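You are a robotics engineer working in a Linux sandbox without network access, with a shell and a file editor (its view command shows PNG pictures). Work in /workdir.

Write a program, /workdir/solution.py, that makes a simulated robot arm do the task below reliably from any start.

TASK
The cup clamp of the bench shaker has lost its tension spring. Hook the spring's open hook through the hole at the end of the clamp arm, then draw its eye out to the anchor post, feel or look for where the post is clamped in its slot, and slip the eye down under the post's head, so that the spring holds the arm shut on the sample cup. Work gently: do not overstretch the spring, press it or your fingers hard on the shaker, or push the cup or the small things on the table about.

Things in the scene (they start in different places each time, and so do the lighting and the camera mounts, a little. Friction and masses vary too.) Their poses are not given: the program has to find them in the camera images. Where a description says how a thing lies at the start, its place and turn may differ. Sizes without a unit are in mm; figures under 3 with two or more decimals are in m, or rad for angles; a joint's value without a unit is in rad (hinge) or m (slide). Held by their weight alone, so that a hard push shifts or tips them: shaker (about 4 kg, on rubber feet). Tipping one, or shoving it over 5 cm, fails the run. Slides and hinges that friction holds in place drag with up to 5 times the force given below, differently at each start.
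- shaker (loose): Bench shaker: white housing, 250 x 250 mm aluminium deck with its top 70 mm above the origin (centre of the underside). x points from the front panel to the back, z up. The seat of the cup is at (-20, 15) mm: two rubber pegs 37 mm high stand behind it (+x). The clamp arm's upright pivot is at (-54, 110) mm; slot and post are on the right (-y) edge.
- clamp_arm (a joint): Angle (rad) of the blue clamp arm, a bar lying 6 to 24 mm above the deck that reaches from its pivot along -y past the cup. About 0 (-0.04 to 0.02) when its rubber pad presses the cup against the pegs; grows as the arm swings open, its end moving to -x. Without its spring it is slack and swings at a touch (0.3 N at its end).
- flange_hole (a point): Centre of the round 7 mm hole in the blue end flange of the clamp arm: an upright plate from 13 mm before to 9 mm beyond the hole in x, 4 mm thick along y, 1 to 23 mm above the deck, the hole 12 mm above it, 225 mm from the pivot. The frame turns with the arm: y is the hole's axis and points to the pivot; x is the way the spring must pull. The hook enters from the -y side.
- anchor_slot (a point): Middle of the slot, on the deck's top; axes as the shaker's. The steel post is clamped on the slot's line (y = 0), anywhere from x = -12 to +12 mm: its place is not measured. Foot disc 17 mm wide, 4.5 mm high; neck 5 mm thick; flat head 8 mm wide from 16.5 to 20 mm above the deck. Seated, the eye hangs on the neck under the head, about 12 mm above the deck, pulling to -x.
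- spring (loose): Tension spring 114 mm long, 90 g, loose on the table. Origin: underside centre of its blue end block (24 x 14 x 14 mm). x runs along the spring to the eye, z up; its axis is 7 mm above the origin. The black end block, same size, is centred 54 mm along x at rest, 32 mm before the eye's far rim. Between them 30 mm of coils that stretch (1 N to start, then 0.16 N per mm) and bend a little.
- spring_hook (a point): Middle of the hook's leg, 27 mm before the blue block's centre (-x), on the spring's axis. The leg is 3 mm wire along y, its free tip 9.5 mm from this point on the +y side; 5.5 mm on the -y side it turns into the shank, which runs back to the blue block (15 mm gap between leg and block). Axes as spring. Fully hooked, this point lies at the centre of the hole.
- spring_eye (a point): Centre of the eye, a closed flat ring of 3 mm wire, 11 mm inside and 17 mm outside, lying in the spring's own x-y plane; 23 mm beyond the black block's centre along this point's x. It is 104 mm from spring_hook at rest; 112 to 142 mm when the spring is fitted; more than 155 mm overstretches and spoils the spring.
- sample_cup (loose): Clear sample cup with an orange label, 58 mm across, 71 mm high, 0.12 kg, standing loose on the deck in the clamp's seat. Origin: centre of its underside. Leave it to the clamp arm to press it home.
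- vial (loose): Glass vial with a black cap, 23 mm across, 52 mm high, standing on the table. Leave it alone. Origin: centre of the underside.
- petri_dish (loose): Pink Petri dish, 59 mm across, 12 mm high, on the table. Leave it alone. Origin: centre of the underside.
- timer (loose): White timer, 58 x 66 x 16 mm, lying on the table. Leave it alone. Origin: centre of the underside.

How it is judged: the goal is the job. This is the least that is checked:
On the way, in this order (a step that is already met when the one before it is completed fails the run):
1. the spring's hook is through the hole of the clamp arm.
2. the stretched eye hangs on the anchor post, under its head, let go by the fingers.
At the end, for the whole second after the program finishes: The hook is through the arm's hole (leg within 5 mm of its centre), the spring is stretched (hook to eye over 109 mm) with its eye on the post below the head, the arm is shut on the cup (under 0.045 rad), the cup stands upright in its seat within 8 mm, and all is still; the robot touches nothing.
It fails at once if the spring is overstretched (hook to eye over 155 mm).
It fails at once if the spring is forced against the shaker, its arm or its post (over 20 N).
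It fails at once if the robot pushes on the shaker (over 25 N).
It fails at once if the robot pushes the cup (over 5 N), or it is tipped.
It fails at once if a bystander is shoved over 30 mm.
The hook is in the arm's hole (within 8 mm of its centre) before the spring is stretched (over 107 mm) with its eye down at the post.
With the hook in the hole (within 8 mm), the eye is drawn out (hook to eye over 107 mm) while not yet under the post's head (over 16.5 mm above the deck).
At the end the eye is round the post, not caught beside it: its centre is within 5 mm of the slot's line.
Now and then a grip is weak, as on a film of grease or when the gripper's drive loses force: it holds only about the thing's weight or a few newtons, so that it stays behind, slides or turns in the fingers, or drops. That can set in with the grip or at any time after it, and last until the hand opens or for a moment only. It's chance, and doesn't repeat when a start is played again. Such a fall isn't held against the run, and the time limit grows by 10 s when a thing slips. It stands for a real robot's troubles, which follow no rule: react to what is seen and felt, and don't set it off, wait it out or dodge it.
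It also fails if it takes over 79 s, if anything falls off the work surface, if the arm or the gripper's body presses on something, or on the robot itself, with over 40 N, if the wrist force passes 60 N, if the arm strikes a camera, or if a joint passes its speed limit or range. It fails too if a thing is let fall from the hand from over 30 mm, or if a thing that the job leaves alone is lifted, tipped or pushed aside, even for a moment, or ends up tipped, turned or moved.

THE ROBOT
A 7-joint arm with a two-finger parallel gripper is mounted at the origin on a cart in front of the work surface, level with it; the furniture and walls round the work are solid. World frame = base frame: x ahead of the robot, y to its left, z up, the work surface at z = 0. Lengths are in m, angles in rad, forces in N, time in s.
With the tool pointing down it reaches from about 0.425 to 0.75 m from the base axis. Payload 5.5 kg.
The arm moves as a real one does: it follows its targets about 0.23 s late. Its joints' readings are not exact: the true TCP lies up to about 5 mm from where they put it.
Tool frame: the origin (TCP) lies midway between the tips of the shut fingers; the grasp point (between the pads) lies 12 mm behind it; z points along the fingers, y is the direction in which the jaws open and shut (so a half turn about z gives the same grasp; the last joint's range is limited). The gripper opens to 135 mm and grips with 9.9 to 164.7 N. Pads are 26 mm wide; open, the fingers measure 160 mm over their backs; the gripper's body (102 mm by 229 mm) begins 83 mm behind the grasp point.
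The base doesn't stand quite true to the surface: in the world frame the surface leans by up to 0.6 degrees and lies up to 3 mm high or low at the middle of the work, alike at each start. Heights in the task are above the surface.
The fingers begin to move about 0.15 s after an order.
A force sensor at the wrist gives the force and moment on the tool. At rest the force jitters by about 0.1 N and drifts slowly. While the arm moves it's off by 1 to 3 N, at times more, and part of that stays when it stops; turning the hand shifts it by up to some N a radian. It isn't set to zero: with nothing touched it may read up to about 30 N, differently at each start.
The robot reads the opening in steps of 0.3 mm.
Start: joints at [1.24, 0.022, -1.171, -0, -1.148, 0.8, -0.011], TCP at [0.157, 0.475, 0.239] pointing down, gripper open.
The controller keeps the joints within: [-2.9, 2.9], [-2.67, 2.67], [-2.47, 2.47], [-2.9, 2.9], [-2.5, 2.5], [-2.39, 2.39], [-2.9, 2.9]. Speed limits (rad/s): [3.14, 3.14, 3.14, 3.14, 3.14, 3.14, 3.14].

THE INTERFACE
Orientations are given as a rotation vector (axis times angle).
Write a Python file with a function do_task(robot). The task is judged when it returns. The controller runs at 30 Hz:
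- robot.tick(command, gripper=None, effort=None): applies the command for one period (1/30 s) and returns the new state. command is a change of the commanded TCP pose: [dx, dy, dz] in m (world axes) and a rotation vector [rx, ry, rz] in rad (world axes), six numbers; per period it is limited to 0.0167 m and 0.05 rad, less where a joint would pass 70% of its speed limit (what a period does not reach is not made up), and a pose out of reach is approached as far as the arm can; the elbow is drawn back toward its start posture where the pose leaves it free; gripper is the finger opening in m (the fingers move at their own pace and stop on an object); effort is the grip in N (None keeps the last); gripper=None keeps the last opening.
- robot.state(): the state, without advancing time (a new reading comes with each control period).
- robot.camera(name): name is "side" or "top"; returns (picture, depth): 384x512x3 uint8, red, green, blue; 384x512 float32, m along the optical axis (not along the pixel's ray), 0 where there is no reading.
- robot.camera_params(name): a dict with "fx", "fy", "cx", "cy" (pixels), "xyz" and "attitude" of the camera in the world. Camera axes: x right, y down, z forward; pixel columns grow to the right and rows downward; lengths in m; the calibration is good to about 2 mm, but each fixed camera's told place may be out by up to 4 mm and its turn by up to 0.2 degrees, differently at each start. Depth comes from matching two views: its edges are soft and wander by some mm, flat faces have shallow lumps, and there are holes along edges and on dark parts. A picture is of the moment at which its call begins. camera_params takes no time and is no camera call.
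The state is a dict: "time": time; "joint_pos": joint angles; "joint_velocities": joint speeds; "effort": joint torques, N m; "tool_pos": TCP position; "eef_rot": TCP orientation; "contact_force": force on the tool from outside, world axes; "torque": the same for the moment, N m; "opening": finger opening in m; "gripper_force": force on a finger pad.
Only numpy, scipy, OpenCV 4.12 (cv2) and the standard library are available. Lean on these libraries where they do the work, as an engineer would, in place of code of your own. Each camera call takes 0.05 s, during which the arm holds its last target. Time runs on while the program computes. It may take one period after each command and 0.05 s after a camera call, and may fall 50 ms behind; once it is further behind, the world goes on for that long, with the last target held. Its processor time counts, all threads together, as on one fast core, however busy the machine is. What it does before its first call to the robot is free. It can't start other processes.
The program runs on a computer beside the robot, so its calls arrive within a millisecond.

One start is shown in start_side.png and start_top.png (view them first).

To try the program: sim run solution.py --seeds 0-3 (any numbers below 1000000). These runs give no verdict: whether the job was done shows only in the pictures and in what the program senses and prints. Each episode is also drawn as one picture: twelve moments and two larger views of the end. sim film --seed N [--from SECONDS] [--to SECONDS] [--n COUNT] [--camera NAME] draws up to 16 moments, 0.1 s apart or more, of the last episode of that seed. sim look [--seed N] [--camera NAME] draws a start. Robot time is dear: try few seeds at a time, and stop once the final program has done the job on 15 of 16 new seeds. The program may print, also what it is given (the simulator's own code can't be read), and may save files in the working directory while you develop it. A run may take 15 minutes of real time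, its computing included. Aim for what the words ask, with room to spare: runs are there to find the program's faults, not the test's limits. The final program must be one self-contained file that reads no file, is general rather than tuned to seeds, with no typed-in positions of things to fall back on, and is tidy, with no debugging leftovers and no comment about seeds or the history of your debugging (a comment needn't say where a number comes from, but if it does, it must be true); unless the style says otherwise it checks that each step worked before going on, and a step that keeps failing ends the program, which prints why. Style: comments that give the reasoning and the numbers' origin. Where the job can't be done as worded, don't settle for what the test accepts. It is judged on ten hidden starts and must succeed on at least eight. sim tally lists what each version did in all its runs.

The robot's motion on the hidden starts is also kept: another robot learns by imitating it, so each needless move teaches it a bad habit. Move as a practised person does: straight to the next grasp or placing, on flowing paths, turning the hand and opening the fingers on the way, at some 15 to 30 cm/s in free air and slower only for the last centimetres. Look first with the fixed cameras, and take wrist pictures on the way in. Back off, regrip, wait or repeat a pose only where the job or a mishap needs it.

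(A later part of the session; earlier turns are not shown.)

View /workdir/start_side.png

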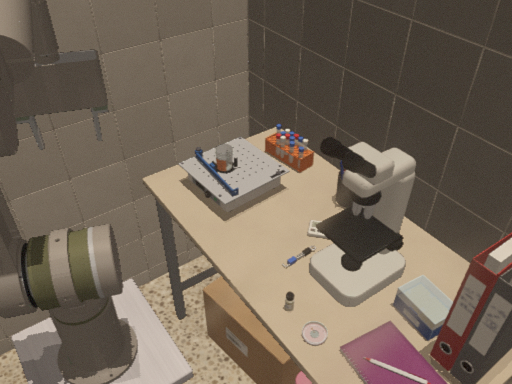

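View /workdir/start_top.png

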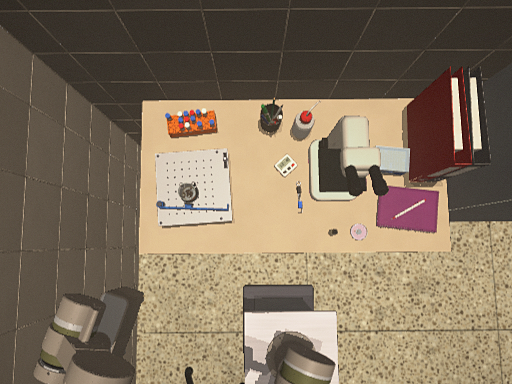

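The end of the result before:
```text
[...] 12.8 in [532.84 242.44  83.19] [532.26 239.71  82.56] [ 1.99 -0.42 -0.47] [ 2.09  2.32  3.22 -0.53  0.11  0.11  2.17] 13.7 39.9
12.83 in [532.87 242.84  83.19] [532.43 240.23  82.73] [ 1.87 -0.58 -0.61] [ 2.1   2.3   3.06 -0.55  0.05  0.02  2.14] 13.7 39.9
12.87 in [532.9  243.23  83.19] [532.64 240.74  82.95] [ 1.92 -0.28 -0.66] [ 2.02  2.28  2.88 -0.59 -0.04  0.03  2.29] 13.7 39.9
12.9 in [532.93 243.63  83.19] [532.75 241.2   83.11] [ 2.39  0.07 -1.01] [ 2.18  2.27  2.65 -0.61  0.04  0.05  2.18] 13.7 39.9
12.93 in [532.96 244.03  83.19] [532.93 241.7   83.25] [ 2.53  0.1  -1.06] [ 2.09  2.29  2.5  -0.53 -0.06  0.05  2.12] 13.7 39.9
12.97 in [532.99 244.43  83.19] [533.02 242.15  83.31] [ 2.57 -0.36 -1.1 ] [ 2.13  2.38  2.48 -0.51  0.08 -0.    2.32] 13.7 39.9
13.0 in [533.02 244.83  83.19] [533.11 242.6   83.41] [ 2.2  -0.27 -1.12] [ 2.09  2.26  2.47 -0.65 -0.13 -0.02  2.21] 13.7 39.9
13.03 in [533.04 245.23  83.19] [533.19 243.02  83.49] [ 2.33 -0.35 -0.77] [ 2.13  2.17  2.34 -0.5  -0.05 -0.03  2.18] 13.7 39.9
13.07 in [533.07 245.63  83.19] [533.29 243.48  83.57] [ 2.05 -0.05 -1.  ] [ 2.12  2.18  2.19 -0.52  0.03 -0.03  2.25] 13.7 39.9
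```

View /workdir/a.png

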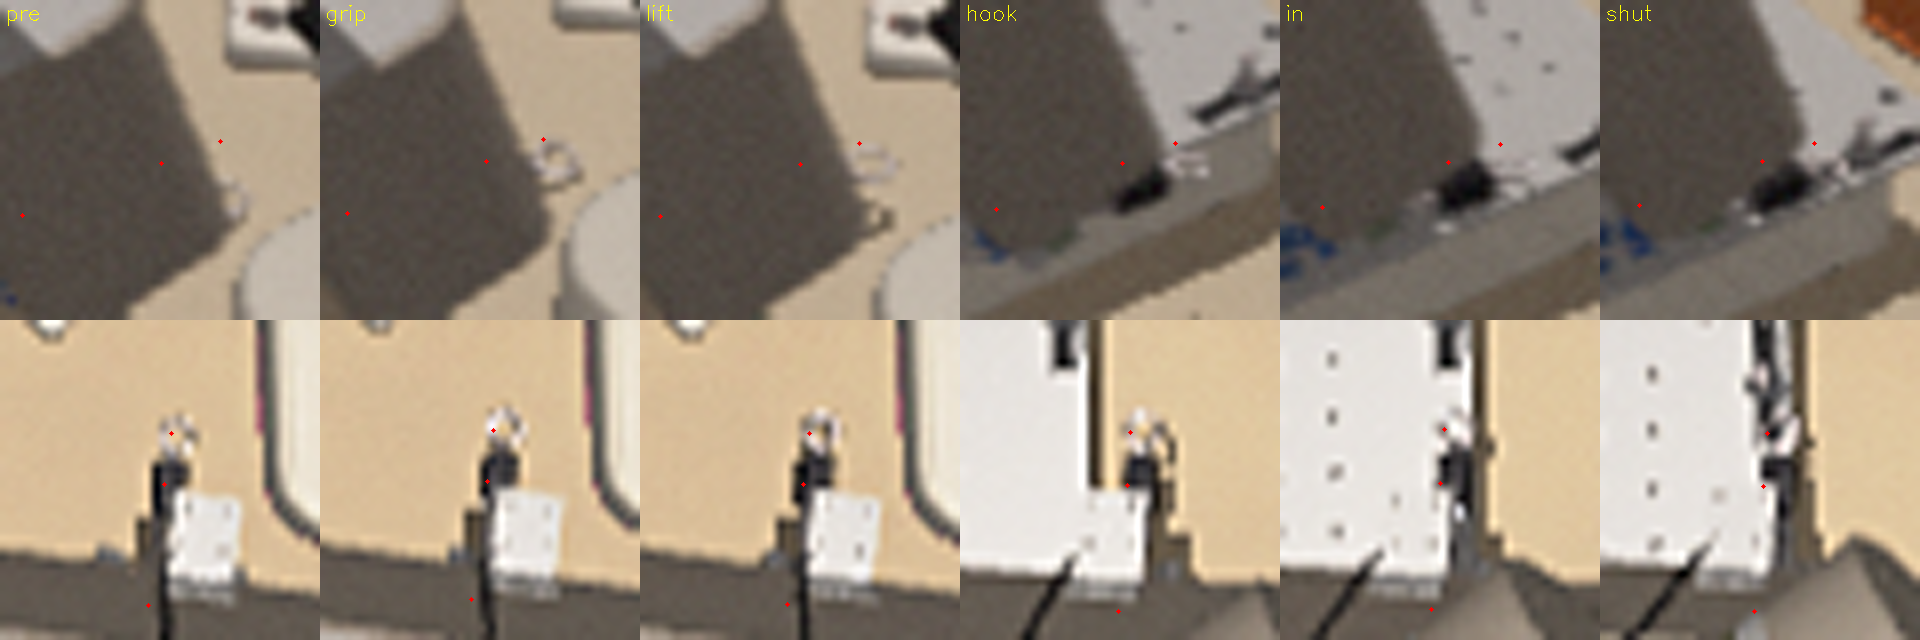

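```bash
cd /workdir; cat > solution.py <<'E'
"""Fit the tension spring to the cup clamp of the bench shaker.

The fixed cameras give the shaker, its arm, the post and the spring to about a
millimetre relative to one another, but only to several millimetres relative to
the robot. Three light touches close that gap: the table (height), the flange
(across the slot) and the post (along the slot).

The spring is hooked in by its blue block, where the hook is stiff in the hand,
and then stretched by its black block. After a mishap the spring is put down,
the hand leaves the cameras' view, and the job goes on from what they show.

Everything is worked out in the deck frame: the shaker's axes, with the origin
in the middle of the deck's top.
"""
from collections import deque, namedtuple

import cv2
import numpy as np
from scipy import interpolate, ndimage, optimize
from scipy.spatial.transform import Rotation

MM = 1e-3
DT = 1 / 30
X, Y, Z = np.eye(3)


def mm(*values):
    return np.array(values, float) * MM


# The shaker, from the task's description.
TABLE_Z = -70 * MM
DECK_HALF = 125 * MM
PIVOT = mm(-54, 110, 0)
HOLE = mm(0, -225, 12)              # from the pivot, in the clamp arm's frame
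CUP_TOP, CUP_RADIUS = mm(-20, 15, 71), 29 * MM
HEAD_RADIUS, HEAD_MIDDLE, HEAD_TOP = 4 * MM, 18.25 * MM, 20 * MM
POST_TRAVEL = 12 * MM
SHUT_ANGLE = 0.045

# The shaker's markings, measured in camera pictures: the slot, the centre line
# of the arm's bar, the four screws, and those holes of the deck's 25 mm grid
# that the cup and the arm leave in view.
SLOT = mm(83, -115, 0)
BAR_X = -10 * MM
SCREWS = [(x, y, 0) for x in (-115, 115) for y in (-88, 115)]
GRID = [(x, y, 0) for x in np.arange(-37.5, 88, 25) for y in range(-65, 86, 25)
        if x > 20 or y < -50]
MARKS = mm(*SCREWS, *GRID)

# The spring, from the task's description.
BLOCK = 14 * MM                     # width and height of the end blocks
BLUE_TO_HOOK, BLUE_TO_BLACK, BLACK_TO_EYE = 27 * MM, 54 * MM, 23 * MM
REST_LENGTH = BLUE_TO_HOOK + BLUE_TO_BLACK + BLACK_TO_EYE
EYE_RADIUS = 8.5 * MM
# Where the hook's middle is, along the hole's axis, when its tip meets the
# flange's face (-2 - 9.5) and when its shank does (-2 + 5.5 - 1.5).
TIP_TOUCH, SHANK_TOUCH = -11.5 * MM, 2 * MM

# The hand. The opening leaves 9 mm beside the block for the robot's and the
# cameras' errors, and still fits between the spring and things close to it.
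OPENING = 32 * MM
GRIP, LIGHT_GRIP = 60.0, 10.0
FINGER_X, FINGER_Y = 13 * MM, OPENING / 2 + 12.5 * MM
# Boxes (low and high corner, tool frame), measured in depth pictures. All but
# the fingers are 7 mm oversize, because the depth blurs the furniture's edges.
HAND_BOXES = np.array([
    [(-FINGER_X, -FINGER_Y, -95 * MM), (FINGER_X, FINGER_Y, 0)],
    mm((-32, -60, -110), (32, 60, -88)),        # the fingers' carriages
    mm((-43, -120, -242), (43, 120, -97)),      # body
    mm((-73, -18, -135), (-36, 18, -97)),       # tab on the body's front
    mm((-42, -42, -370), (42, 42, -235)),       # neck
    mm((-110, -135, -470), (110, 70, -355)),    # wrist motor, at any usual turn
])
CLEARANCE = 8 * MM

ATTEMPTS = 4
LAST_START = 57.0                   # an attempt takes some 20 s of the 79 allowed

Spring = namedtuple("Spring", "blue black turn")    # block centres, orientation


class Mishap(Exception):
    """A step did not work; the message says how."""


def about(axis, angle):
    return Rotation.from_euler(axis, angle)


HAND_DOWN = about("y", np.pi)       # fingers down, jaws across the x axis


def arm_turn(angle):
    """Orientation of the clamp arm: opening swings its end to -x."""
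    return about("z", -angle)


def hole_at(angle):
    return PIVOT + arm_turn(angle).apply(HOLE)


# ---------------------------------------------------------------- seeing

class Camera:
    """A fixed camera, whose pose can be restated in a frame that it has found."""

    def __init__(self, robot, name):
        params = robot.camera_params(name)
        self.robot, self.name = robot, name
        self.focal = np.array([params["fx"], params["fy"]])
        self.centre = np.array([params["cx"], params["cy"]])
        self.pos = np.array(params["xyz"])
        self.rot = Rotation.from_rotvec(params["attitude"]).as_matrix()
        self.frame_rot, self.frame_pos = Rotation.identity(), np.zeros(3)
        self.snap()

    def snap(self):
        picture, self.depth = self.robot.camera(self.name)
        self.rgb = picture.astype(np.float32)
        self.grey = self.rgb.mean(axis=2)
        red, blue = self.rgb[..., 0], self.rgb[..., 2]
        self.blueness = (blue - red) / (blue + red + 20)

    def rebase(self, rot, origin):
        """Go over to a frame that is given in the present one."""
        self.pos = rot.inv().apply(self.pos - origin)
        self.rot = rot.inv().as_matrix() @ self.rot
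        self.frame_pos = self.frame_pos + self.frame_rot.apply(origin)
        self.frame_rot = self.frame_rot * rot

    def project(self, points):
        local = (points - self.pos) @ self.rot
        return local[..., :2] / local[..., 2:] * self.focal + self.centre

    def sample(self, image, points):
        pixels = self.project(points)
        return ndimage.map_coordinates(image, [pixels[..., 1], pixels[..., 0]],
                                       order=1, mode="nearest")

    def rays(self, pixels):
        flat = (pixels - self.centre) / self.focal
        return np.concatenate([flat, np.ones_like(flat[..., :1])], -1) @ self.rot.T

    def at_height(self, pixels, z):
        rays = self.rays(pixels)
        return self.pos + rays * (z - self.pos[2]) / rays[..., 2:]

    def cloud(self):
        rows, cols = np.nonzero(self.depth)
        return self.pos + self.rays(np.c_[cols, rows]) * self.depth[rows, cols, None]


def on_bench(points):
    """Those points that are in front of the robot and within about its reach."""
    return points[(abs(points[:, 0] - 0.6) < 0.3) & (abs(points[:, 1]) < 0.6)]


def level_on_table(camera):
    """Put the camera's frame parallel to the table, at the height of the deck."""
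    points = on_bench(camera.cloud())
    plane = np.zeros(3)
    for tolerance in mm(15, 8, 5, 5):
        terms = np.c_[points[:, :2], np.ones(len(points))]
        near = abs(terms @ plane - points[:, 2]) < tolerance
        plane = np.linalg.lstsq(terms[near], points[near, 2], rcond=None)[0]
    camera.rebase(Rotation.from_rotvec([plane[1], -plane[0], 0]), (plane[2] - TABLE_Z) * Z)


def rough_deck(camera):
    """Turn and centre of the deck-sized square that best fills the deck's height."""
    cell = 6 * MM
    points = on_bench(camera.cloud())
    points = points[abs(points[:, 2]) < 12 * MM, :2]
    if len(points) < 1000:
        raise Mishap("the shaker is not in view")
    corner = points.min(axis=0)
    index = np.rint((points - corner) / cell).astype(int)
    filled = np.zeros(index.max(axis=0) + 1, np.float32)
    filled[index[:, 0], index[:, 1]] = 1
    x, y = np.mgrid[-34:35, -34:35] * cell
    fits = []
    for yaw in np.radians(np.arange(-42, 43, 3)):
        c, s = np.cos(yaw), np.sin(yaw)
        reach = np.maximum(abs(c * x + s * y), abs(c * y - s * x))
        square = 2.0 * (reach < DECK_HALF) - (reach < DECK_HALF + 15 * MM)
        score = cv2.filter2D(filled, -1, square, borderType=cv2.BORDER_CONSTANT)
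        fits.append((score.max(), yaw, np.unravel_index(score.argmax(), score.shape)))
    _, yaw, best = max(fits)
    return about("z", yaw), np.r_[corner + np.array(best) * cell, 0]


def lock_on_deck(camera):
    """Move the camera's frame from roughly on the deck to exactly on its marks."""
    ground = cv2.morphologyEx(camera.grey, cv2.MORPH_CLOSE, np.ones((5, 5)))
    dark = 1 - camera.grey / np.maximum(ground, 1)      # small dark spots, in any light

    def marks(pose):
        return about("z", pose[2]).apply(MARKS) + [pose[0], pose[1], 0]

    # The grid repeats, so the screws get the weight that settles which hole is which.
    soft = cv2.GaussianBlur(np.minimum(dark, 0.5), (0, 0), 0.9)
    weights = np.r_[np.full(len(SCREWS), 2), np.ones(len(GRID))]
    steps = np.arange(-18, 19, 2) * MM
    shifts = np.stack(np.meshgrid(steps, steps, [0]), -1).reshape(-1, 1, 3)
    yaws = np.radians(np.arange(-5, 6))
    scores = np.array([camera.sample(soft, marks([0, 0, yaw]) + shifts) @ weights
                       for yaw in yaws])
    i, j = np.unravel_index(scores.argmax(), scores.shape)
    pose = np.r_[shifts[j, 0, :2], yaws[i]]

    window = np.mgrid[-2:3, -2:3].reshape(2, -1).T
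    for _ in range(2):
        expected = camera.project(marks(pose))[:, None]
        pixels = np.rint(expected).astype(int) + window
        mass = np.maximum(dark[pixels[..., 1], pixels[..., 0]] - 0.03, 0)
        mass *= np.linalg.norm(pixels - expected, axis=2) < 2.4
        seen = mass.sum(axis=1) > 0.08
        if seen.sum() < len(MARKS) / 2:
            raise Mishap(f"the {camera.name} camera cannot make out the deck's holes")
        spots = (mass[..., None] * pixels).sum(axis=1)[seen] / mass.sum(axis=1)[seen, None]
        pose = optimize.least_squares(
            lambda p: (camera.project(marks(p)[seen]) - spots).ravel(), pose,
            loss="soft_l1", f_scale=0.3, x_scale=[MM, MM, 0.01]).x
    camera.rebase(about("z", pose[2]), np.r_[pose[:2], 0])


def find_deck(top, side):
    """Restate both cameras in the deck frame, and return that frame in the world.

    Each camera keeps its own fit, which cancels its mounting error for all it sees.
    The robot gets the mean of the two, as their errors are independent.
    """
    level_on_table(top)
    top.rebase(*rough_deck(top))
    lock_on_deck(top)
    level_on_table(side)
    back = side.frame_rot.inv()
    side.rebase(about("z", (back * top.frame_rot).as_rotvec()[2]),
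                back.apply(top.frame_pos - side.frame_pos) * [1, 1, 0])
    lock_on_deck(side)
    return (Rotation.concatenate([top.frame_rot, side.frame_rot]).mean(),
            (top.frame_pos + side.frame_pos) / 2)


def peak_centre(places, values):
    """Centroid of the part of the highest peak that stands above half its height."""
    height = values - (values.max() + values.min()) / 2
    labels, _ = ndimage.label(height > 0)
    peak = labels == labels[values.argmax()]
    return np.average(places[peak], weights=height[peak])


def find_arm_angle(camera):
    """The angle at which the outer half of the bar lies on blue."""
    angles = np.arange(-0.1, 0.6, 0.002)
    bar = np.array([(BAR_X, y, 15 * MM) for y in np.arange(-210, -125, 2) * MM])
    points = PIVOT + np.einsum("aij,pj->api", arm_turn(angles).as_matrix(), bar)
    if camera.sample(camera.blueness, points).mean(axis=1).max() < 0.12:
        raise Mishap("the clamp arm is not in view")
    # Unlike blueness, a plain difference is linear in how much of a pixel is covered.
    blue = camera.rgb[..., 2] - camera.rgb[..., 0]
    return peak_centre(angles, camera.sample(blue, points).mean(axis=1))


def find_post(camera):
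    """The post's head is the bright spot in the black slot."""
    places = np.arange(-POST_TRAVEL - 6 * MM, POST_TRAVEL + 6 * MM, 0.25 * MM)
    line = SLOT + HEAD_TOP * Z + places[:, None] * X
    place = peak_centre(places, camera.sample(camera.grey, line))
    return SLOT + np.clip(place, -POST_TRAVEL, POST_TRAVEL) * X


def blue_centre(camera, pixel, allowed):
    """Sub-pixel centre and long axis (pixels) of the blue patch round a pixel."""
    col, row = np.rint(pixel).astype(int)
    patch = np.s_[row - 6:row + 7, col - 6:col + 7]
    red, blue = camera.rgb[patch][..., 0], camera.rgb[patch][..., 2]
    # This mix is zero on the ground, whether that is lit or in shadow.
    mass = (blue - np.median(blue / (red + 1)) * red) * allowed[patch]
    mass = np.clip(mass - 0.15 * mass.max(), 0, None)
    m = cv2.moments(mass)
    slant = np.arctan2(2 * m["mu11"], m["mu20"] - m["mu02"]) / 2
    return (np.array([col - 6 + m["m10"] / m["m00"], row - 6 + m["m01"] / m["m00"]]),
            np.array([np.cos(slant), np.sin(slant)]))


def find_spring(camera, arm_angle):
    """A low blue block with a dark block in line with it, on the table or the deck."""
    rows, cols = np.nonzero(camera.blueness > 0.1)
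    local = arm_turn(arm_angle).inv().apply(camera.at_height(np.c_[cols, rows], 15 * MM) - PIVOT)
    on_arm = np.all((local[:, :2] > mm(-22, -233)) & (local[:, :2] < mm(13, 25)), axis=1)
    allowed = np.ones(camera.grey.shape, bool)
    allowed[rows[on_arm], cols[on_arm]] = False
    allowed[:7], allowed[-7:], allowed[:, :7], allowed[:, -7:] = False, False, False, False
    _, _, stats, centres = cv2.connectedComponentsWithStats(
        ((camera.blueness > 0.22) & allowed).astype(np.uint8))

    inside = mm(*[(x, y, 0) for x in (-9, -3, 3, 9) for y in (-4, 0, 4)])
    beside = mm(*[(x, y, 0) for x in (-6, 6) for y in (-12, 12)])
    best_score, best = 0.12, None
    # From above, the block covers some 25 pixels.
    for pixel in centres[(stats[:, 4] >= 12) & (stats[:, 4] <= 60)]:
        pixel, slant = blue_centre(camera, pixel, allowed)
        on_deck = abs(camera.at_height(pixel, BLOCK)[:2]).max() < DECK_HALF + 3 * MM
        ground = 0 if on_deck else TABLE_Z
        blue = camera.at_height(pixel, ground + BLOCK - 2 * MM)     # mostly its top shows
        col, row = np.rint(pixel).astype(int)
        depths = camera.depth[row - 1:row + 2, col - 1:col + 2]
        if depths.any() and abs(np.median(depths[depths > 0])
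                                - (blue - camera.pos) @ camera.rot[:, 2]) > 35 * MM:
            continue
        along = camera.at_height(pixel + slant, blue[2]) - blue
        yaws = (np.arctan2(along[1], along[0])
                + np.radians(np.r_[-25:26, 155:206]))
        turns = about("z", yaws).as_matrix()
        gaps = np.arange(BLUE_TO_BLACK, 96 * MM, 2 * MM) if on_deck else [BLUE_TO_BLACK]
        for gap in gaps:
            block, ring = (camera.sample(camera.grey, blue + np.einsum(
                "aij,pj->api", turns, shape + gap * X)).mean(axis=1) for shape in (inside, beside))
            scores = (ring - block) / (ring + block + 20)
            if scores.max() > best_score:
                turn = about("z", yaws[scores.argmax()])
                centre = np.r_[blue[:2], ground + BLOCK / 2]
                best_score = scores.max()
                best = Spring(centre, centre + turn.apply(gap * X), turn)
    if best is None:
        raise Mishap("the spring is not in view")
    return best


def find_obstacles(camera, arm_angle, post):
    """Points that the hand must keep clear of.

    Depth blurs the shaker's thin parts away, so its points come from its dimensions.
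    """
    cloud = camera.cloud()
    tall = (cloud[:, 2] > TABLE_Z + 30 * MM) & (abs(cloud[:, :2]).max(axis=1) > DECK_HALF + 15 * MM)
    line = np.linspace(-1, 1, 51)[:, None]
    edges = [DECK_HALF * (line * a + sign * b) for a, b in ((X, Y), (Y, X)) for sign in (-1, 1)]
    bar = PIVOT + arm_turn(arm_angle).apply(mm(-10, -113, 24) + line * 113 * MM * Y)
    rim = CUP_TOP + CUP_RADIUS * (np.cos(np.pi * line) * X + np.sin(np.pi * line) * Y)
    return np.vstack([cloud[tall], *edges, bar, rim,
                      hole_at(arm_angle) + mm(9, 0, 11), post + HEAD_TOP * Z])


def looks_fitted(camera, post):
    """Whether the arm is shut and the black block hangs where the post would hold it."""
    places = np.arange(15, 85) * MM
    line = SLOT * Y + 10 * MM * Z + places[:, None] * X
    shade = ndimage.uniform_filter1d(camera.sample(camera.grey, line), 24)
    # Seated, the eye's centre is 3 mm short of the post's.
    expected = post[0] - 3 * MM - BLACK_TO_EYE
    return (abs(places[shade.argmin()] - expected) < 7 * MM
            and find_arm_angle(camera) < SHUT_ANGLE)


# ---------------------------------------------------------------- moving

def plan(points, rot_from, rot_to, speed, end_speed=0.0, turning=(0.0, 1.0)):
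    """Poses, one a period, on a spline that rounds off the corners between the points.

    The turn is made in the given share of the way, at no more than 1.2 rad/s.
    """
    points = np.array(points)
    degree = min(2, len(points) - 1)
    knots = np.r_[[0] * degree, np.linspace(0, 1, len(points) - degree + 1), [1] * degree]
    curve = interpolate.BSpline(knots, points, degree)(np.linspace(0, 1, 200))
    way = np.r_[0, np.cumsum(np.linalg.norm(np.diff(curve, axis=0), axis=1) + 1e-9)]
    share = np.clip((way / way[-1] - turning[0]) / (turning[1] - turning[0]), 0, 1)
    share = share * share * (3 - 2 * share)
    turn = (rot_to * rot_from.inv()).as_rotvec()
    # Short moves ramp more softly, so that they do not jerk.
    ramp = np.clip(5 * way[-1], 0.1, 0.5)
    middle = (way[1:] + way[:-1]) / 2
    pace = np.minimum(np.sqrt(2 * ramp * middle), speed)
    pace = np.minimum(pace, np.sqrt(end_speed ** 2 + 2 * ramp * (way[-1] - middle)))
    times = np.r_[0, np.cumsum(np.hypot(np.diff(way) / pace,
                                        np.diff(share) * np.linalg.norm(turn) / 1.2))]
    ticks = np.linspace(0, times[-1], int(np.ceil(times[-1] / DT)) + 1)[1:]
    sampled = interpolate.interp1d(times, np.c_[curve, share], axis=0)(ticks)
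    return sampled[:, :3], Rotation.from_rotvec(sampled[:, 3:] * turn) * rot_from


class Hand:
    """Moves the TCP, or a point of the thing held, in the deck frame."""

    # Fitted to a logged move: the arm is 5 periods late, and then closes 36 % of
    # the gap to its target in each period.
    DELAY, FOLLOW = 5, 0.36

    def __init__(self, robot, deck_rot, deck_pos):
        self.robot, self.deck_rot, self.deck_pos = robot, deck_rot, deck_pos
        self.state = robot.state()
        self.error = np.zeros(3)        # what touches show the readings to be out by
        self.trim = np.zeros(3)         # what the arm has lately fallen short by
        self.tcp, self.tcp_rot = self.read_tcp()
        self.home = self.tcp, self.tcp_rot
        self.sent = deque([self.tcp] * (self.DELAY + 1), self.DELAY + 1)
        self.expected = self.tcp
        self.forces = deque([self.force] * 12, 12)
        self.forget_load()

    def forget_load(self):
        self.holding, self.lever, self.twist = False, np.zeros(3), Rotation.identity()

    def read_tcp(self):
        back = self.deck_rot.inv()
        return (back.apply(self.state["tool_pos"] - self.deck_pos) - self.error,
                back * Rotation.from_rotvec(self.state["eef_rot"]))

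    @property
    def pos(self):
        return self.tcp + self.tcp_rot.apply(self.lever)

    @property
    def rot(self):
        return self.tcp_rot * self.twist

    @property
    def actual(self):
        tcp, rot = self.read_tcp()
        return tcp + rot.apply(self.lever)

    @property
    def force(self):
        return self.deck_rot.inv().apply(self.state["contact_force"])

    def recent_force(self):
        return np.median(list(self.forces)[-4:], axis=0)

    def correct(self, excess):
        """Take on board that positions read too high by this much."""
        self.error = self.error + excess
        self.tcp = self.tcp - excess

    def tick(self, pos=None, rot=None, steer=np.zeros((3, 3)), **fingers):
        """One period. Along the directions that `steer` passes, joint friction is trimmed out."""
        tcp_rot = self.tcp_rot if rot is None else rot * self.twist.inv()
        if pos is not None:
            self.tcp = pos - tcp_rot.apply(self.lever)
        target = self.tcp + self.error + self.trim
        change = [target - self.sent[-1], (tcp_rot * self.tcp_rot.inv()).as_rotvec()]
        self.state = self.robot.tick(self.deck_rot.apply(change).ravel(), **fingers)
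        self.tcp_rot = tcp_rot
        self.sent.append(target)
        self.forces.append(self.force)
        self.expected = self.expected + self.FOLLOW * (self.sent[0] - self.expected)
        short = self.expected - self.read_tcp()[0] - self.error
        self.trim = np.clip(self.trim + 0.06 * steer @ (short - self.trim), -3 * MM, 3 * MM)
        if self.holding and self.state["opening"] < BLOCK - 3 * MM:
            self.forget_load()
            raise Mishap("the spring slipped out of the fingers")

    def wait(self, seconds, **options):
        for _ in range(round(seconds / DT)):
            self.tick(**options)

    def follow(self, path, limit=12.0, **fingers):
        """Run along planned poses; stop at a force well over the sensor's error in motion."""
        before = self.recent_force()
        for pos, rot in zip(*path):
            self.tick(pos, rot, **fingers)
            if np.linalg.norm(self.force - before) > limit:
                push = self.force - before
                self.tick(self.actual + 4 * MM * push / np.linalg.norm(push))
                self.wait(0.3)
                raise Mishap("the hand or the spring ran into something")

    def move(self, points, rot=None, speed=0.25, end_speed=0.0, turning=(0.0, 1.0), **options):
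        rot = self.rot if rot is None else rot
        self.follow(plan([self.pos, *points], self.rot, rot, speed, end_speed, turning), **options)

    def settle(self, tolerance, seconds=1.5):
        """Wait until the arm has caught up with its target."""
        for count in range(round(seconds / DT)):
            if np.linalg.norm(self.actual - self.pos) < tolerance:
                return
            self.tick(steer=np.eye(3) * (count > self.DELAY))

    def feel(self, direction, distance, speed, threshold=2.0, back=2 * MM):
        """Creep on until something resists. Return where that was, or None.

        The sensor drifts and the spring's pull grows slowly, so a touch is a rise over
        the force of a moment ago. The target is then drawn back at once; the arm's lag
        still presses on a little, which tells a true touch from a blip.
        """
        start = self.pos
        steer = np.eye(3) - np.outer(direction, direction)
        gone, count = 0.0, 0
        while count < (distance / speed) / DT + 2 * self.DELAY or gone < distance:
            count += 1
            gone = min(gone + speed * DT, distance)
            self.tick(start + gone * direction, steer=steer * (count > self.DELAY))
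            before = np.median(list(self.forces)[:6], axis=0)
            if (before - self.force) @ direction > threshold:
                touch = self.actual
                gone = (touch - start) @ direction
                self.wait(3 * DT, pos=start + (gone - back) * direction)
                if (before - self.force) @ direction > threshold:
                    return touch
                count = self.DELAY + gone / speed / DT
        return None

    def grip(self):
        """Close on an end block, and return the TCP's pose as the pads met it."""
        for _ in range(round(1.0 / DT)):
            self.tick(gripper=0.0, effort=GRIP)
            if self.state["opening"] < BLOCK + 1.5 * MM:
                break
        pose = self.read_tcp()
        self.wait(0.1)
        if abs(self.state["opening"] - BLOCK) > 2 * MM:
            raise Mishap("the fingers did not close on the spring's block")
        return pose

    def carry(self, pose, point, turn):
        """From now on steer this point and orientation, which go with that TCP pose."""
        tcp, rot = pose
        self.holding, self.lever, self.twist = True, rot.inv().apply(point - tcp), rot.inv() * turn

    def release(self):
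        self.forget_load()
        for _ in range(round(1.0 / DT)):
            self.tick(gripper=OPENING)
            if self.state["opening"] > OPENING - 8 * MM:
                return

    def withdraw(self):
        """Leave along the fingers' line and go back to the start, out of the cameras' view."""
        self.release()
        self.move([self.pos - self.rot.apply(max(30 * MM - self.pos[2], 10 * MM) * Z)], limit=25.0)
        clear = np.r_[self.pos[:2], self.home[0][2]]
        self.move([clear, self.bend(clear, self.home[0]), self.home[0]], self.home[1],
                  speed=0.3, turning=(0.15, 1.0))
        self.wait(0.3)

    def bend(self, a, b):
        """A point half-way, set outward so that the path keeps its distance from the base."""
        base = self.deck_rot.inv().apply(-self.deck_pos)[:2]
        middle = (a + b) / 2
        out = middle[:2] - base
        return np.r_[base + out * max(1, 0.47 / np.linalg.norm(out)), middle[2]]


# ---------------------------------------------------------------- the job

def clearance(path, obstacles):
    """Least distance between the hand and the obstacles on the last part of a path."""
    positions, rots = path
    away = np.linalg.norm(positions - positions[-1], axis=1)
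    least = np.inf
    for i in {abs(away - d).argmin() for d in mm(0, 25, 50, 80, 120, 170, 230)}:
        local = (obstacles - positions[i]) @ rots[int(i)].as_matrix()
        local = local[(abs(local[:, 0]) < 0.13) & (abs(local[:, 1]) < 0.15)][:, None]
        gaps = np.maximum(HAND_BOXES[:, 0] - local, local - HAND_BOXES[:, 1]).max(axis=2)
        least = min(least, gaps.min(initial=np.inf))
    return least


def fingertip_drop(rot):
    """How far the lowest corner of the open fingers is below the TCP."""
    return abs(rot.as_matrix()[2, :2]) @ [FINGER_X, FINGER_Y]


def choose_approach(hand, spring, obstacles):
    """The most upright grasp of the blue block that the wide hand has room for.

    Leaning back over the hook keeps the pads square to the block, and gets the body
    away from tall furniture. A slight roll gets a finger past the deck's edge.
    """
    ground = spring.blue[2] - BLOCK / 2
    obstacles = obstacles[np.linalg.norm(obstacles[:, :2] - spring.blue[:2], axis=1) < 0.4]
    options = []
    for lean, roll in sorted(((lean, roll) for lean in range(0, 41, 8) for roll in (0, 4, -4, 8, -8)),
                             key=lambda tilt: tilt[0] + 7 * abs(tilt[1])):
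        turn = spring.turn * about("x", np.radians(roll))
        rot = turn * about("y", -np.radians(lean)) * HAND_DOWN
        # The grasp is set toward the coils, the more the hand leans, so that the near
        # finger will pass the flange.
        target = spring.blue + spring.turn.apply((4 + 0.25 * lean) * MM * X)
        target[2] = ground + fingertip_drop(rot)
        up = turn.apply(Z)
        above = target - rot.apply(0.19 * Z)
        # Slow down 9 mm up: the robot's and the cameras' heights may differ by nearly that.
        path = plan([hand.pos, hand.bend(hand.pos, above), above, target + 35 * MM * up,
                     target + 9 * MM * up], hand.rot, rot, 0.3, 10 * MM, (0.0, 0.85))
        room = clearance((np.vstack([path[0], target]), Rotation.concatenate([path[1], rot])),
                         obstacles)
        options.append((room, path, turn))
        if room >= CLEARANCE:
            break
    room, path, turn = max(options, key=lambda option: option[0])
    if room < 0:
        raise Mishap("the hand has no room to reach the spring")
    return path, turn


def pick_up(hand, spring, obstacles):
    """Take the spring by its blue block; afterwards the hand steers the hook."""
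    if spring.turn.magnitude() > 1.8:
        raise Mishap("the spring lies the wrong way round for the wrist")
    path, turn = choose_approach(hand, spring, obstacles)
    hand.follow(path, gripper=OPENING)
    touch = hand.feel(turn.apply(-Z), 20 * MM, 10 * MM, back=3.5 * MM)
    if touch is None:
        raise Mishap("the fingers found no surface beside the spring")
    excess = touch[2] - fingertip_drop(hand.rot) - (spring.blue[2] - BLOCK / 2)
    if excess > 9.5 * MM:
        raise Mishap("a finger came down on something")
    hand.correct(excess * Z)
    hand.wait(0.1)
    pose = hand.grip()
    # The fingers centre the block sideways; the rest of its place is as it was seen.
    local = turn.inv().apply(spring.blue - pose[0]) * [1, 0, 1]
    hand.carry(pose, pose[0] + turn.apply(local - BLUE_TO_HOOK * X), turn)


def hook_in(hand, arm_angle):
    """Thread the hook through the flange, and prove it by pulling the clamp arm shut."""
    hole, turn = hole_at(arm_angle), arm_turn(arm_angle)
    axis = turn.apply(Y)
    # The straight run-up lets the joints work off their friction before the tip arrives.
    run_up = 16 * MM - TIP_TOUCH
    start = hole - run_up * axis
    if hand.pos[1] < -DECK_HALF:
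        out = -hand.tcp_rot.apply(Z)
        points = [hand.pos + out * (start[2] + 10 * MM - hand.pos[2]) / out[2]]
        points.append(start - np.clip((start - points[0]) @ axis / 2, 3 * MM, 30 * MM) * axis)
    else:
        points = [np.r_[hand.pos[:2], 70 * MM], start - 12 * MM * axis + 60 * MM * Z,
                  start - 12 * MM * axis]
    hand.move([*points, start], turn, end_speed=15 * MM, turning=(0.3, 0.95))
    touch = hand.feel(axis, run_up + SHANK_TOUCH + 11 * MM, 15 * MM, back=2.5 * MM)
    if touch is None:
        raise Mishap("the hook passed the flange by")
    excess = (touch - hole) @ axis - SHANK_TOUCH
    if excess < -10 * MM:
        raise Mishap("the hook's tip missed the hole")

    # The slack arm follows the hook without a force, until its pad meets the cup.
    nearly = min(arm_angle, 0.03)
    hand.move([hole_at((arm_angle + nearly) / 2) + excess * axis, hole_at(nearly) + excess * axis],
              Rotation.identity(), speed=0.06, end_speed=15 * MM)
    shut = hand.feel(X, 23 * MM, 15 * MM, threshold=1.5, back=3.5 * MM)
    if shut is None:
        raise Mishap("the clamp arm did not come along with the hook")
    hand.correct(excess * axis)
    # In its hole the hook can sink 2 mm, which shortens the spring's drop on the deck.
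    hand.move([hand.pos - 1.5 * MM * Z], speed=0.02)
    hand.wait(0.1)
    hand.release()
    blue = np.r_[shut[0] - 1 * MM + BLUE_TO_HOOK, hole_at(0)[1], BLOCK / 2]
    return Spring(blue, blue + BLUE_TO_BLACK * X, Rotation.identity())


def lay_down(hand):
    """Lay the spring on the free part of the deck, however it now sits in the fingers.

    The hand comes down on a quarter circle round the place for the eye, with a light
    grip, so that a spring that has swung down is turned level again by the deck.
    """
    hook, radius = mm(-22, -80, 9), BLUE_TO_BLACK + BLACK_TO_EYE + EYE_RADIUS
    aside = np.r_[hand.pos[0], min(hand.pos[1], -DECK_HALF - 25 * MM), hand.pos[2]]
    over = hook + radius * (X + Z)
    hand.move([aside, np.r_[aside[:2], over[2] + 20 * MM], over + 20 * MM * Z, over],
              Rotation.identity(), speed=0.2, turning=(0.4, 1.0))
    hand.move([hook + radius * Z, hook], speed=0.09, effort=LIGHT_GRIP)
    hand.wait(0.3)


def take_black_block(hand, spring, from_afar):
    """Take the hooked spring by its black block; afterwards the hand steers the eye."""
    # Set toward the coils, the pads stay off the eye, which is wider than the block.
    target = spring.black + spring.turn.apply(mm(-3, 0, -3.5))
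    rot = spring.turn * HAND_DOWN
    if from_afar:
        above = target + 0.14 * Z
        hand.move([hand.bend(hand.pos, above), above, target + 10 * MM * Z], rot,
                  speed=0.3, turning=(0.0, 0.8), gripper=OPENING)
        hand.move([target], speed=0.03)
    else:
        # The open fingers just slide along the spring.
        hand.move([hand.pos + mm(4, 0, 5), target + mm(-4, 0, 7), target], rot,
                  speed=0.12, turning=(0.0, 0.8))
    hand.settle(1 * MM, 0.6)
    pose = hand.grip()
    local = spring.turn.inv().apply(spring.black - pose[0]) * [1, 0, 1]
    hand.carry(pose, pose[0] + spring.turn.apply(local + BLACK_TO_EYE * X), spring.turn)


def hang_eye(hand, post):
    """Draw the eye out until its rim feels the post's head, lift it over, and seat it."""
    reach = EYE_RADIUS + HEAD_RADIUS
    start = post + HEAD_MIDDLE * Z - (reach + 5 * MM) * X
    start[0] = max(start[0], hand.pos[0])
    # Nose a little up, the hand stays about in line with the hook, so the coils hardly bend.
    hand.move([np.r_[hand.pos[0], start[1:]], start], about("y", -0.06), speed=0.08,
              end_speed=8 * MM)
    # At the end of this search the eye is still short of the post: no overstretching.
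    touch = hand.feel(X, post[0] - 3 * MM - start[0], 8 * MM, threshold=1.5, back=2.5 * MM)
    if touch is None:
        raise Mishap("the eye did not meet the post")

    high, low = HEAD_TOP + 6 * MM, 11 * MM
    centre = np.r_[touch[0] + reach, post[1], high]
    # The eye clears the head by 1.5 mm all round, and its round wire guides it in from
    # about 1 mm more; if it lands on the head, the places to either side are tried.
    for shift in mm(0, 2.5, -2.5, 5, -5):
        hand.move([np.r_[hand.pos[:2], high + 2 * MM], centre + shift * Y + 2 * MM * Z,
                   centre + shift * Y], speed=0.04)
        hand.settle(0.6 * MM)
        if hand.feel(-Z, high - low, 12 * MM, threshold=3.5) is None:
            break
    else:
        raise Mishap("the eye would not go over the post's head")

    # Easing back hands the pull to the post, which only an eye that is round it can do.
    if hand.feel(-X, 8 * MM, 8 * MM, threshold=1.5, back=0.0) is None:
        raise Mishap("the eye is not round the post")
    hand.release()


def slacken(hand):
    """Bring the eye back over the post's head, and lower the unstretched spring on the deck."""
    rest = hole_at(0) + REST_LENGTH * X
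    high = HEAD_TOP + 6 * MM
    hand.move([np.r_[hand.pos[:2], high], np.r_[rest[:2], high], np.r_[rest[:2], BLOCK / 2 + 3 * MM]],
              Rotation.identity(), speed=0.05)
    hand.wait(0.3)


def is_hooked(spring, arm_angle):
    """Whether the hook's leg, which reaches 9.5 mm to its tip, lies through the flange."""
    hook = spring.blue - spring.turn.apply(BLUE_TO_HOOK * X)
    off = arm_turn(arm_angle).inv().apply(hook - hole_at(arm_angle))
    return abs(off[0]) < 5 * MM and -7 * MM < off[1] < 5 * MM and abs(off[2]) < 10 * MM


def fit_spring(hand, top, side, post):
    """Carry the job on from what the top camera's last picture shows."""
    arm_angle = find_arm_angle(top)
    spring = find_spring(top, arm_angle)
    hooked = is_hooked(spring, arm_angle)
    if hooked and np.linalg.norm(spring.black - spring.blue) > BLUE_TO_BLACK + 5 * MM:
        if looks_fitted(top, post):
            return
        spring = spring._replace(black=spring.blue + spring.turn.apply(BLUE_TO_BLACK * X))
    put_away = lay_down
    try:
        if not hooked:
            pick_up(hand, spring, find_obstacles(top, arm_angle, post))
            spring = hook_in(hand, arm_angle)
        put_away = slacken
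        take_black_block(hand, spring, from_afar=hooked)
        hang_eye(hand, post)
    except Mishap as mishap:
        if hand.holding:
            try:
                put_away(hand)
            except Mishap as second:
                raise Mishap(f"{mishap}; then {second}") from None
        raise
    hand.move([hand.pos + 0.1 * Z])
    hand.wait(0.3)
    side.snap()
    if not looks_fitted(side, post):
        raise Mishap("the spring does not look fitted")


def do_task(robot):
    try:
        top, side = Camera(robot, "top"), Camera(robot, "side")
        hand = Hand(robot, *find_deck(top, side))
        post = find_post(top)
        for attempt in range(1, ATTEMPTS + 1):
            try:
                fit_spring(hand, top, side, post)
                print("The spring is fitted.")
                return
            except Mishap as mishap:
                print(f"Attempt {attempt}, at {hand.state['time']:.1f} s: {mishap}.")
            hand.withdraw()
            if hand.state["time"] > LAST_START:
                raise Mishap("there is no time for another attempt")
            top.snap()
        raise Mishap(f"{ATTEMPTS} attempts failed")
    except Mishap as mishap:
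        print(f"Giving up: {mishap}.")
E
cat > off.py <<'E'
import pickle,glob,time,sys,numpy as np,solution as S
np.set_printoptions(suppress=True,precision=1,linewidth=200)
class Fake:
    def __init__(s,d):s.d=d
    def camera_params(s,n):return s.d[n+'_p']
    def camera(s,n):return s.d[n][0]
    def state(s):return s.d['state']
for f in sorted(glob.glob(sys.argv[1] if len(sys.argv)>1 else 'data/cap*.pkl')):
    r=Fake(pickle.load(open(f,'rb')));t=time.process_time()
    top,side=S.Camera(r,'top'),S.Camera(r,'side');h=S.Hand(r,*S.find_deck(top,side));post=S.find_post(top);A=S.find_arm_angle(top);sp=S.find_spring(top,A);t1=time.process_time()
    ob=S.find_obstacles(top,A,post);path,turn=S.choose_approach(h,sp,ob)
    e=(sp.turn.inv()*path[1][-1]*S.HAND_DOWN.inv()).as_euler('XYZ',degrees=True)
    print(f,'deck',h.deck_pos*1e3,'diff',(top.frame_pos-side.frame_pos)*1e3,'post %.1f A %.3f %.3f'%(post[0]*1e3,A,S.find_arm_angle(side)),'blue',sp.blue*1e3,'yaw %.0f'%np.degrees(sp.turn.as_rotvec()[2]),'roll/lean',e[:2],'room %.1f'%(1e3*S.clearance(path,ob)),'T %.1f cpu %.2f %.2f'%(len(path[0])/30,t1-t,time.process_time()-t1))
E
OMP_NUM_THREADS=1 python3 off.py
```

```text
data/cap0.pkl deck [579.2 240.9  67.4] diff [ 1.3 -7.7  6.1] post 92.2 A 0.157 0.154 blue [-112.7 -250.3  -63. ] yaw 9 roll/lean [ -0. -16.] room 26.4 T 3.2 cpu 0.27 0.08
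data/cap1.pkl deck [544.1 227.2  69.6] diff [-5.1  6.3 -0.4] post 81.4 A 0.118 0.107 blue [   2.7 -231.8  -63. ] yaw -30 roll/lean [  4. -24.] room 14.6 T 3.5 cpu 0.24 0.15
data/cap2.pkl deck [572.5 376.4  74.7] diff [-1.1  0.2  4.6] post 80.8 A 0.095 0.085 blue [ -75.1 -402.3  -63. ] yaw -9 roll/lean [ -0. -24.] room 25.0 T 3.4 cpu 0.19 0.08
data/cap3.pkl deck [549.4 308.5  74. ] diff [ 0.6 -6.6  0.9] post 87.4 A 0.137 0.137 blue [   2.9 -273.5  -63. ] yaw -0 roll/lean [-0. -8.] room 8.0 T 3.3 cpu 0.21 0.06
data/cap4.pkl deck [563.1 228.6  73.3] diff [-0.9  3.2 -0.4] post 79.7 A 0.136 0.127 blue [  13.1 -208.8  -63. ] yaw 19 roll/lean [-8.  0.] room 6.0 T 3.2 cpu 0.17 0.24
data/cap5.pkl deck [503.8 279.7  69.6] diff [-1.2 -5.4 -2.5] post 79.9 A 0.095 0.092 blue [   3. -296.  -63.] yaw 28 roll/lean [  0. -32.] room 11.2 T 3.2 cpu 0.18 0.09
```

```bash
cd /workdir; mkdir -p logs; cat > devtail.py <<'E'

# ---- development logging (not part of the solution)
import pickle, sys, os
np.set_printoptions(suppress=True, precision=1, linewidth=200)
_log=[];_shots=[]
_tick=Hand.tick
def _t(self,*a,**k):
    f=sys._getframe(1);names=[]
    while f and len(names)<6: names.append(f.f_code.co_name);f=f.f_back
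    tag=[n for n in names if n not in('follow','wait','_f')][0]
    try:_tick(self,*a,**k)
    finally:_log.append(dict(self.state,contact_force=self.force,tool_pos=self.actual,cmd=self.expected-self.error-self.trim+self.tcp_rot.apply(self.lever),ref=self.pos,trim=self.trim,tag=tag))
Hand.tick=_t
_feel=Hand.feel
def _f(self,d,*a,**k):
    r=_feel(self,d,*a,**k);print('  t=%.1f feel'%self.state['time'],d,None if r is None else r*1e3,'now',self.actual*1e3,'err',self.error*1e3);return r
Hand.feel=_f
_snap=Camera.snap
def _s(self):
    _snap(self);_shots.append((self.name,self.rgb.astype(np.uint8),self.depth,self.robot.state()))
Camera.snap=_s
for _n in('find_post','find_arm_angle','find_spring','choose_approach'):
    def _w(fn=globals()[_n],n=_n):
        def g(*a):
            r=fn(*a)
            if n=='find_spring':print('  spring',r.blue*1e3,r.black*1e3,'yaw %.0f'%np.degrees(r.turn.as_rotvec()[2]))
            elif n=='choose_approach':print('  roll/lean',(a[1].turn.inv()*r[0][1][-1]*HAND_DOWN.inv()).as_euler('XYZ',degrees=True)[:2],'room %.1f'%(1e3*clearance(r[0],a[2])))
            elif n=='find_post':print('  post %.1f'%(r[0]*1e3))
            else:print('  angle %.3f'%r,hole_at(r)*1e3)
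            return r
        return g
    globals()[_n]=_w()
_do=do_task
def do_task(robot):
    st=robot.state();cp={n:robot.camera_params(n) for n in('top','side')}
    name='%06d'%(int(abs(cp['top']['xyz'][0])*1e8)%1000000);print('  log',name)
    def save():
        pickle.dump(dict(state=st,top_p=cp['top'],side_p=cp['side'],top=[s[1:] for s in _shots if s[0]=='top'],side=[s[1:] for s in _shots if s[0]=='side'],log=_log),open('/workdir/logs/%s.pkl'%name,'wb'))
    try:_do(robot)
    finally:save()
E
sed -i 's/return s.d\[n\]\[0\]/return s.d[n][0][:2]/' off.py
cat > dev.sh <<'E'
cat solution.py devtail.py $2 > x.py; sim run x.py --seeds $1
E
sh dev.sh 0-2
```

```text
seed 0: ran (44.53 s, 0.09 s of it while the program computed)
  peaks (forces smoothed over 0.04 s; joint_speed as a share of its limit): {'wrist_N': 14.23, 'joint_speed': 0.26}
  printed:
      log 747702
      post 92.2
      angle 0.157 [ -89.1 -112.2   12. ]
      spring [-112.7 -250.3  -63. ] [ -59.4 -241.6  -63. ] yaw 9
      roll/lean [ -0. -16.] room 26.4
      t=4.2 feel [ 0.  0. -1.] [-104.6 -249.3  -61.4] now [-104.5 -249.3  -61.7] err [0. 0. 0.]
    Attempt 1, at 9.8 s: the hand or the spring ran into something.
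      angle 0.157 [ -89.1 -112.2   12. ]
      spring [  1.2 -78.6   7. ] [ 55.  -74.6   7. ] yaw 4
      roll/lean [0. 0.] room 16.2
      t=19.7 feel [ 0.  0. -1.] None now [  5.  -78.1   8.5] err [0. 0. 5.]
    Attempt 2, at 19.7 s: the fingers found no surface beside the spring.
      angle 0.157 [ -89.1 -112.2   12. ]
      spring [  1.2 -78.6   7. ] [ 55.  -73.9   7. ] yaw 5
      roll/lean [-0.  0.] room 16.1
      t=29.4 feel [ 0.  0. -1.] None now [  4.8 -77.6   8.5] err [0. 0. 5.]
    Attempt 3, at 29.4 s: the fingers found no surface beside the spring.
      angle 0.157 [ -89.1 -112.2   12. ]
      spring [  1.2 -78.6   7. ] [ 55.  -74.7   7. ] yaw 4
      roll/lean [0. 0.] room 16.2
      t=39.0 feel [ 0.  0. -1.] None now [  5.2 -78.4   8.6] err [0. 0. 5.]
    Attempt 4, at 39.0 s: the fingers found no surface beside the spring.
    Giving up: 4 attempts failed.
seed 1: ran (21.93 s, 0.25 s of it while the program computed)
  peaks (forces smoothed over 0.04 s; joint_speed as a share of its limit): {'wrist_N': 14.54, 'joint_speed': 0.41}
  printed:
      log 970951
      post 81.4
      angle 0.118 [ -80.4 -113.4   12. ]
      spring [   2.7 -231.8  -63. ] [  49.4 -259.1  -63. ] yaw -30
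      roll/lean [  4. -24.] room 14.6
      t=4.8 feel [ 0.   0.1 -1. ] [  11.6 -236.7  -59.4] now [  11.6 -236.6  -59.7] err [0. 0. 0.]
      t=8.8 feel [0.1 1.  0. ] [ -80.1 -112.8   12.5] now [ -80.2 -112.7   12.5] err [0.  0.  3.3]
      t=10.7 feel [1. 0. 0.] [ -48.4 -115.9   12.2] now [ -47.7 -115.9   12. ] err [0.  0.  3.3]
      t=15.6 feel [1. 0. 0.] [  70.3 -114.6   17.9] now [  70.4 -114.6   17.7] err [-0.2 -1.3  3.3]
      t=18.4 feel [-0. -0. -1.] None now [  82.9 -115.4   11.2] err [-0.2 -1.3  3.3]
      t=19.1 feel [-1. -0. -0.] [  82.  -115.5    8.9] now [  82.  -115.5    9. ] err [-0.2 -1.3  3.3]
      angle -0.027 [ -47.8 -114.9   12. ]
    The spring is fitted.
seed 2: ran (43.97 s, 0.1 s of it while the program computed)
  peaks (forces smoothed over 0.04 s; joint_speed as a share of its limit): {'wrist_N': 11.83, 'joint_speed': 0.17}
  printed:
      log 438509
      post 87.4
      angle 0.137 [ -84.8 -112.9   12. ]
      spring [   2.9 -273.5  -63. ] [  56.9 -273.7  -63. ] yaw -0
      roll/lean [ 0. -8.] room 8.0
      t=4.7 feel [ 0.  0. -1.] [   8.9 -273.4  -67.7] now [   9.  -273.4  -67.9] err [0. 0. 0.]
    Attempt 1, at 10.0 s: the hand or the spring ran into something.
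      angle 0.137 [ -84.8 -112.9   12. ]
      spring [  2.  -71.4   7. ] [ 55.6 -78.5   7. ] yaw -7
      roll/lean [0. 0.] room 21.0
      t=19.6 feel [ 0.  0. -1.] None now [  6.  -72.    1.2] err [0.  0.  0.5]
    Attempt 2, at 19.6 s: the fingers found no surface beside the spring.
      angle 0.137 [ -84.8 -112.9   12. ]
      spring [  2.1 -71.4   7. ] [ 55.6 -78.3   7. ] yaw -7
      roll/lean [0. 0.] room 21.1
      t=29.1 feel [ 0.  0. -1.] None now [  6.  -72.    1.2] err [0.  0.  0.5]
    Attempt 3, at 29.1 s: the fingers found no surface beside the spring.
      angle 0.137 [ -84.8 -112.9   12. ]
      spring [  2.  -71.4   7. ] [ 55.5 -79.1   7. ] yaw -8
      roll/lean [0. 0.] room 20.6
      t=38.5 feel [ 0.  0. -1.] None now [  6.1 -72.2   1.2] err [0.  0.  0.5]
    Attempt 4, at 38.5 s: the fingers found no surface beside the spring.
    Giving up: 4 attempts failed.
seed 0 drawn, picture: /workdir/pics/film_11_0.png
seed 1 drawn, picture: /workdir/pics/film_11_1.png
seed 2 drawn, picture: /workdir/pics/film_11_2.png
3 run
```

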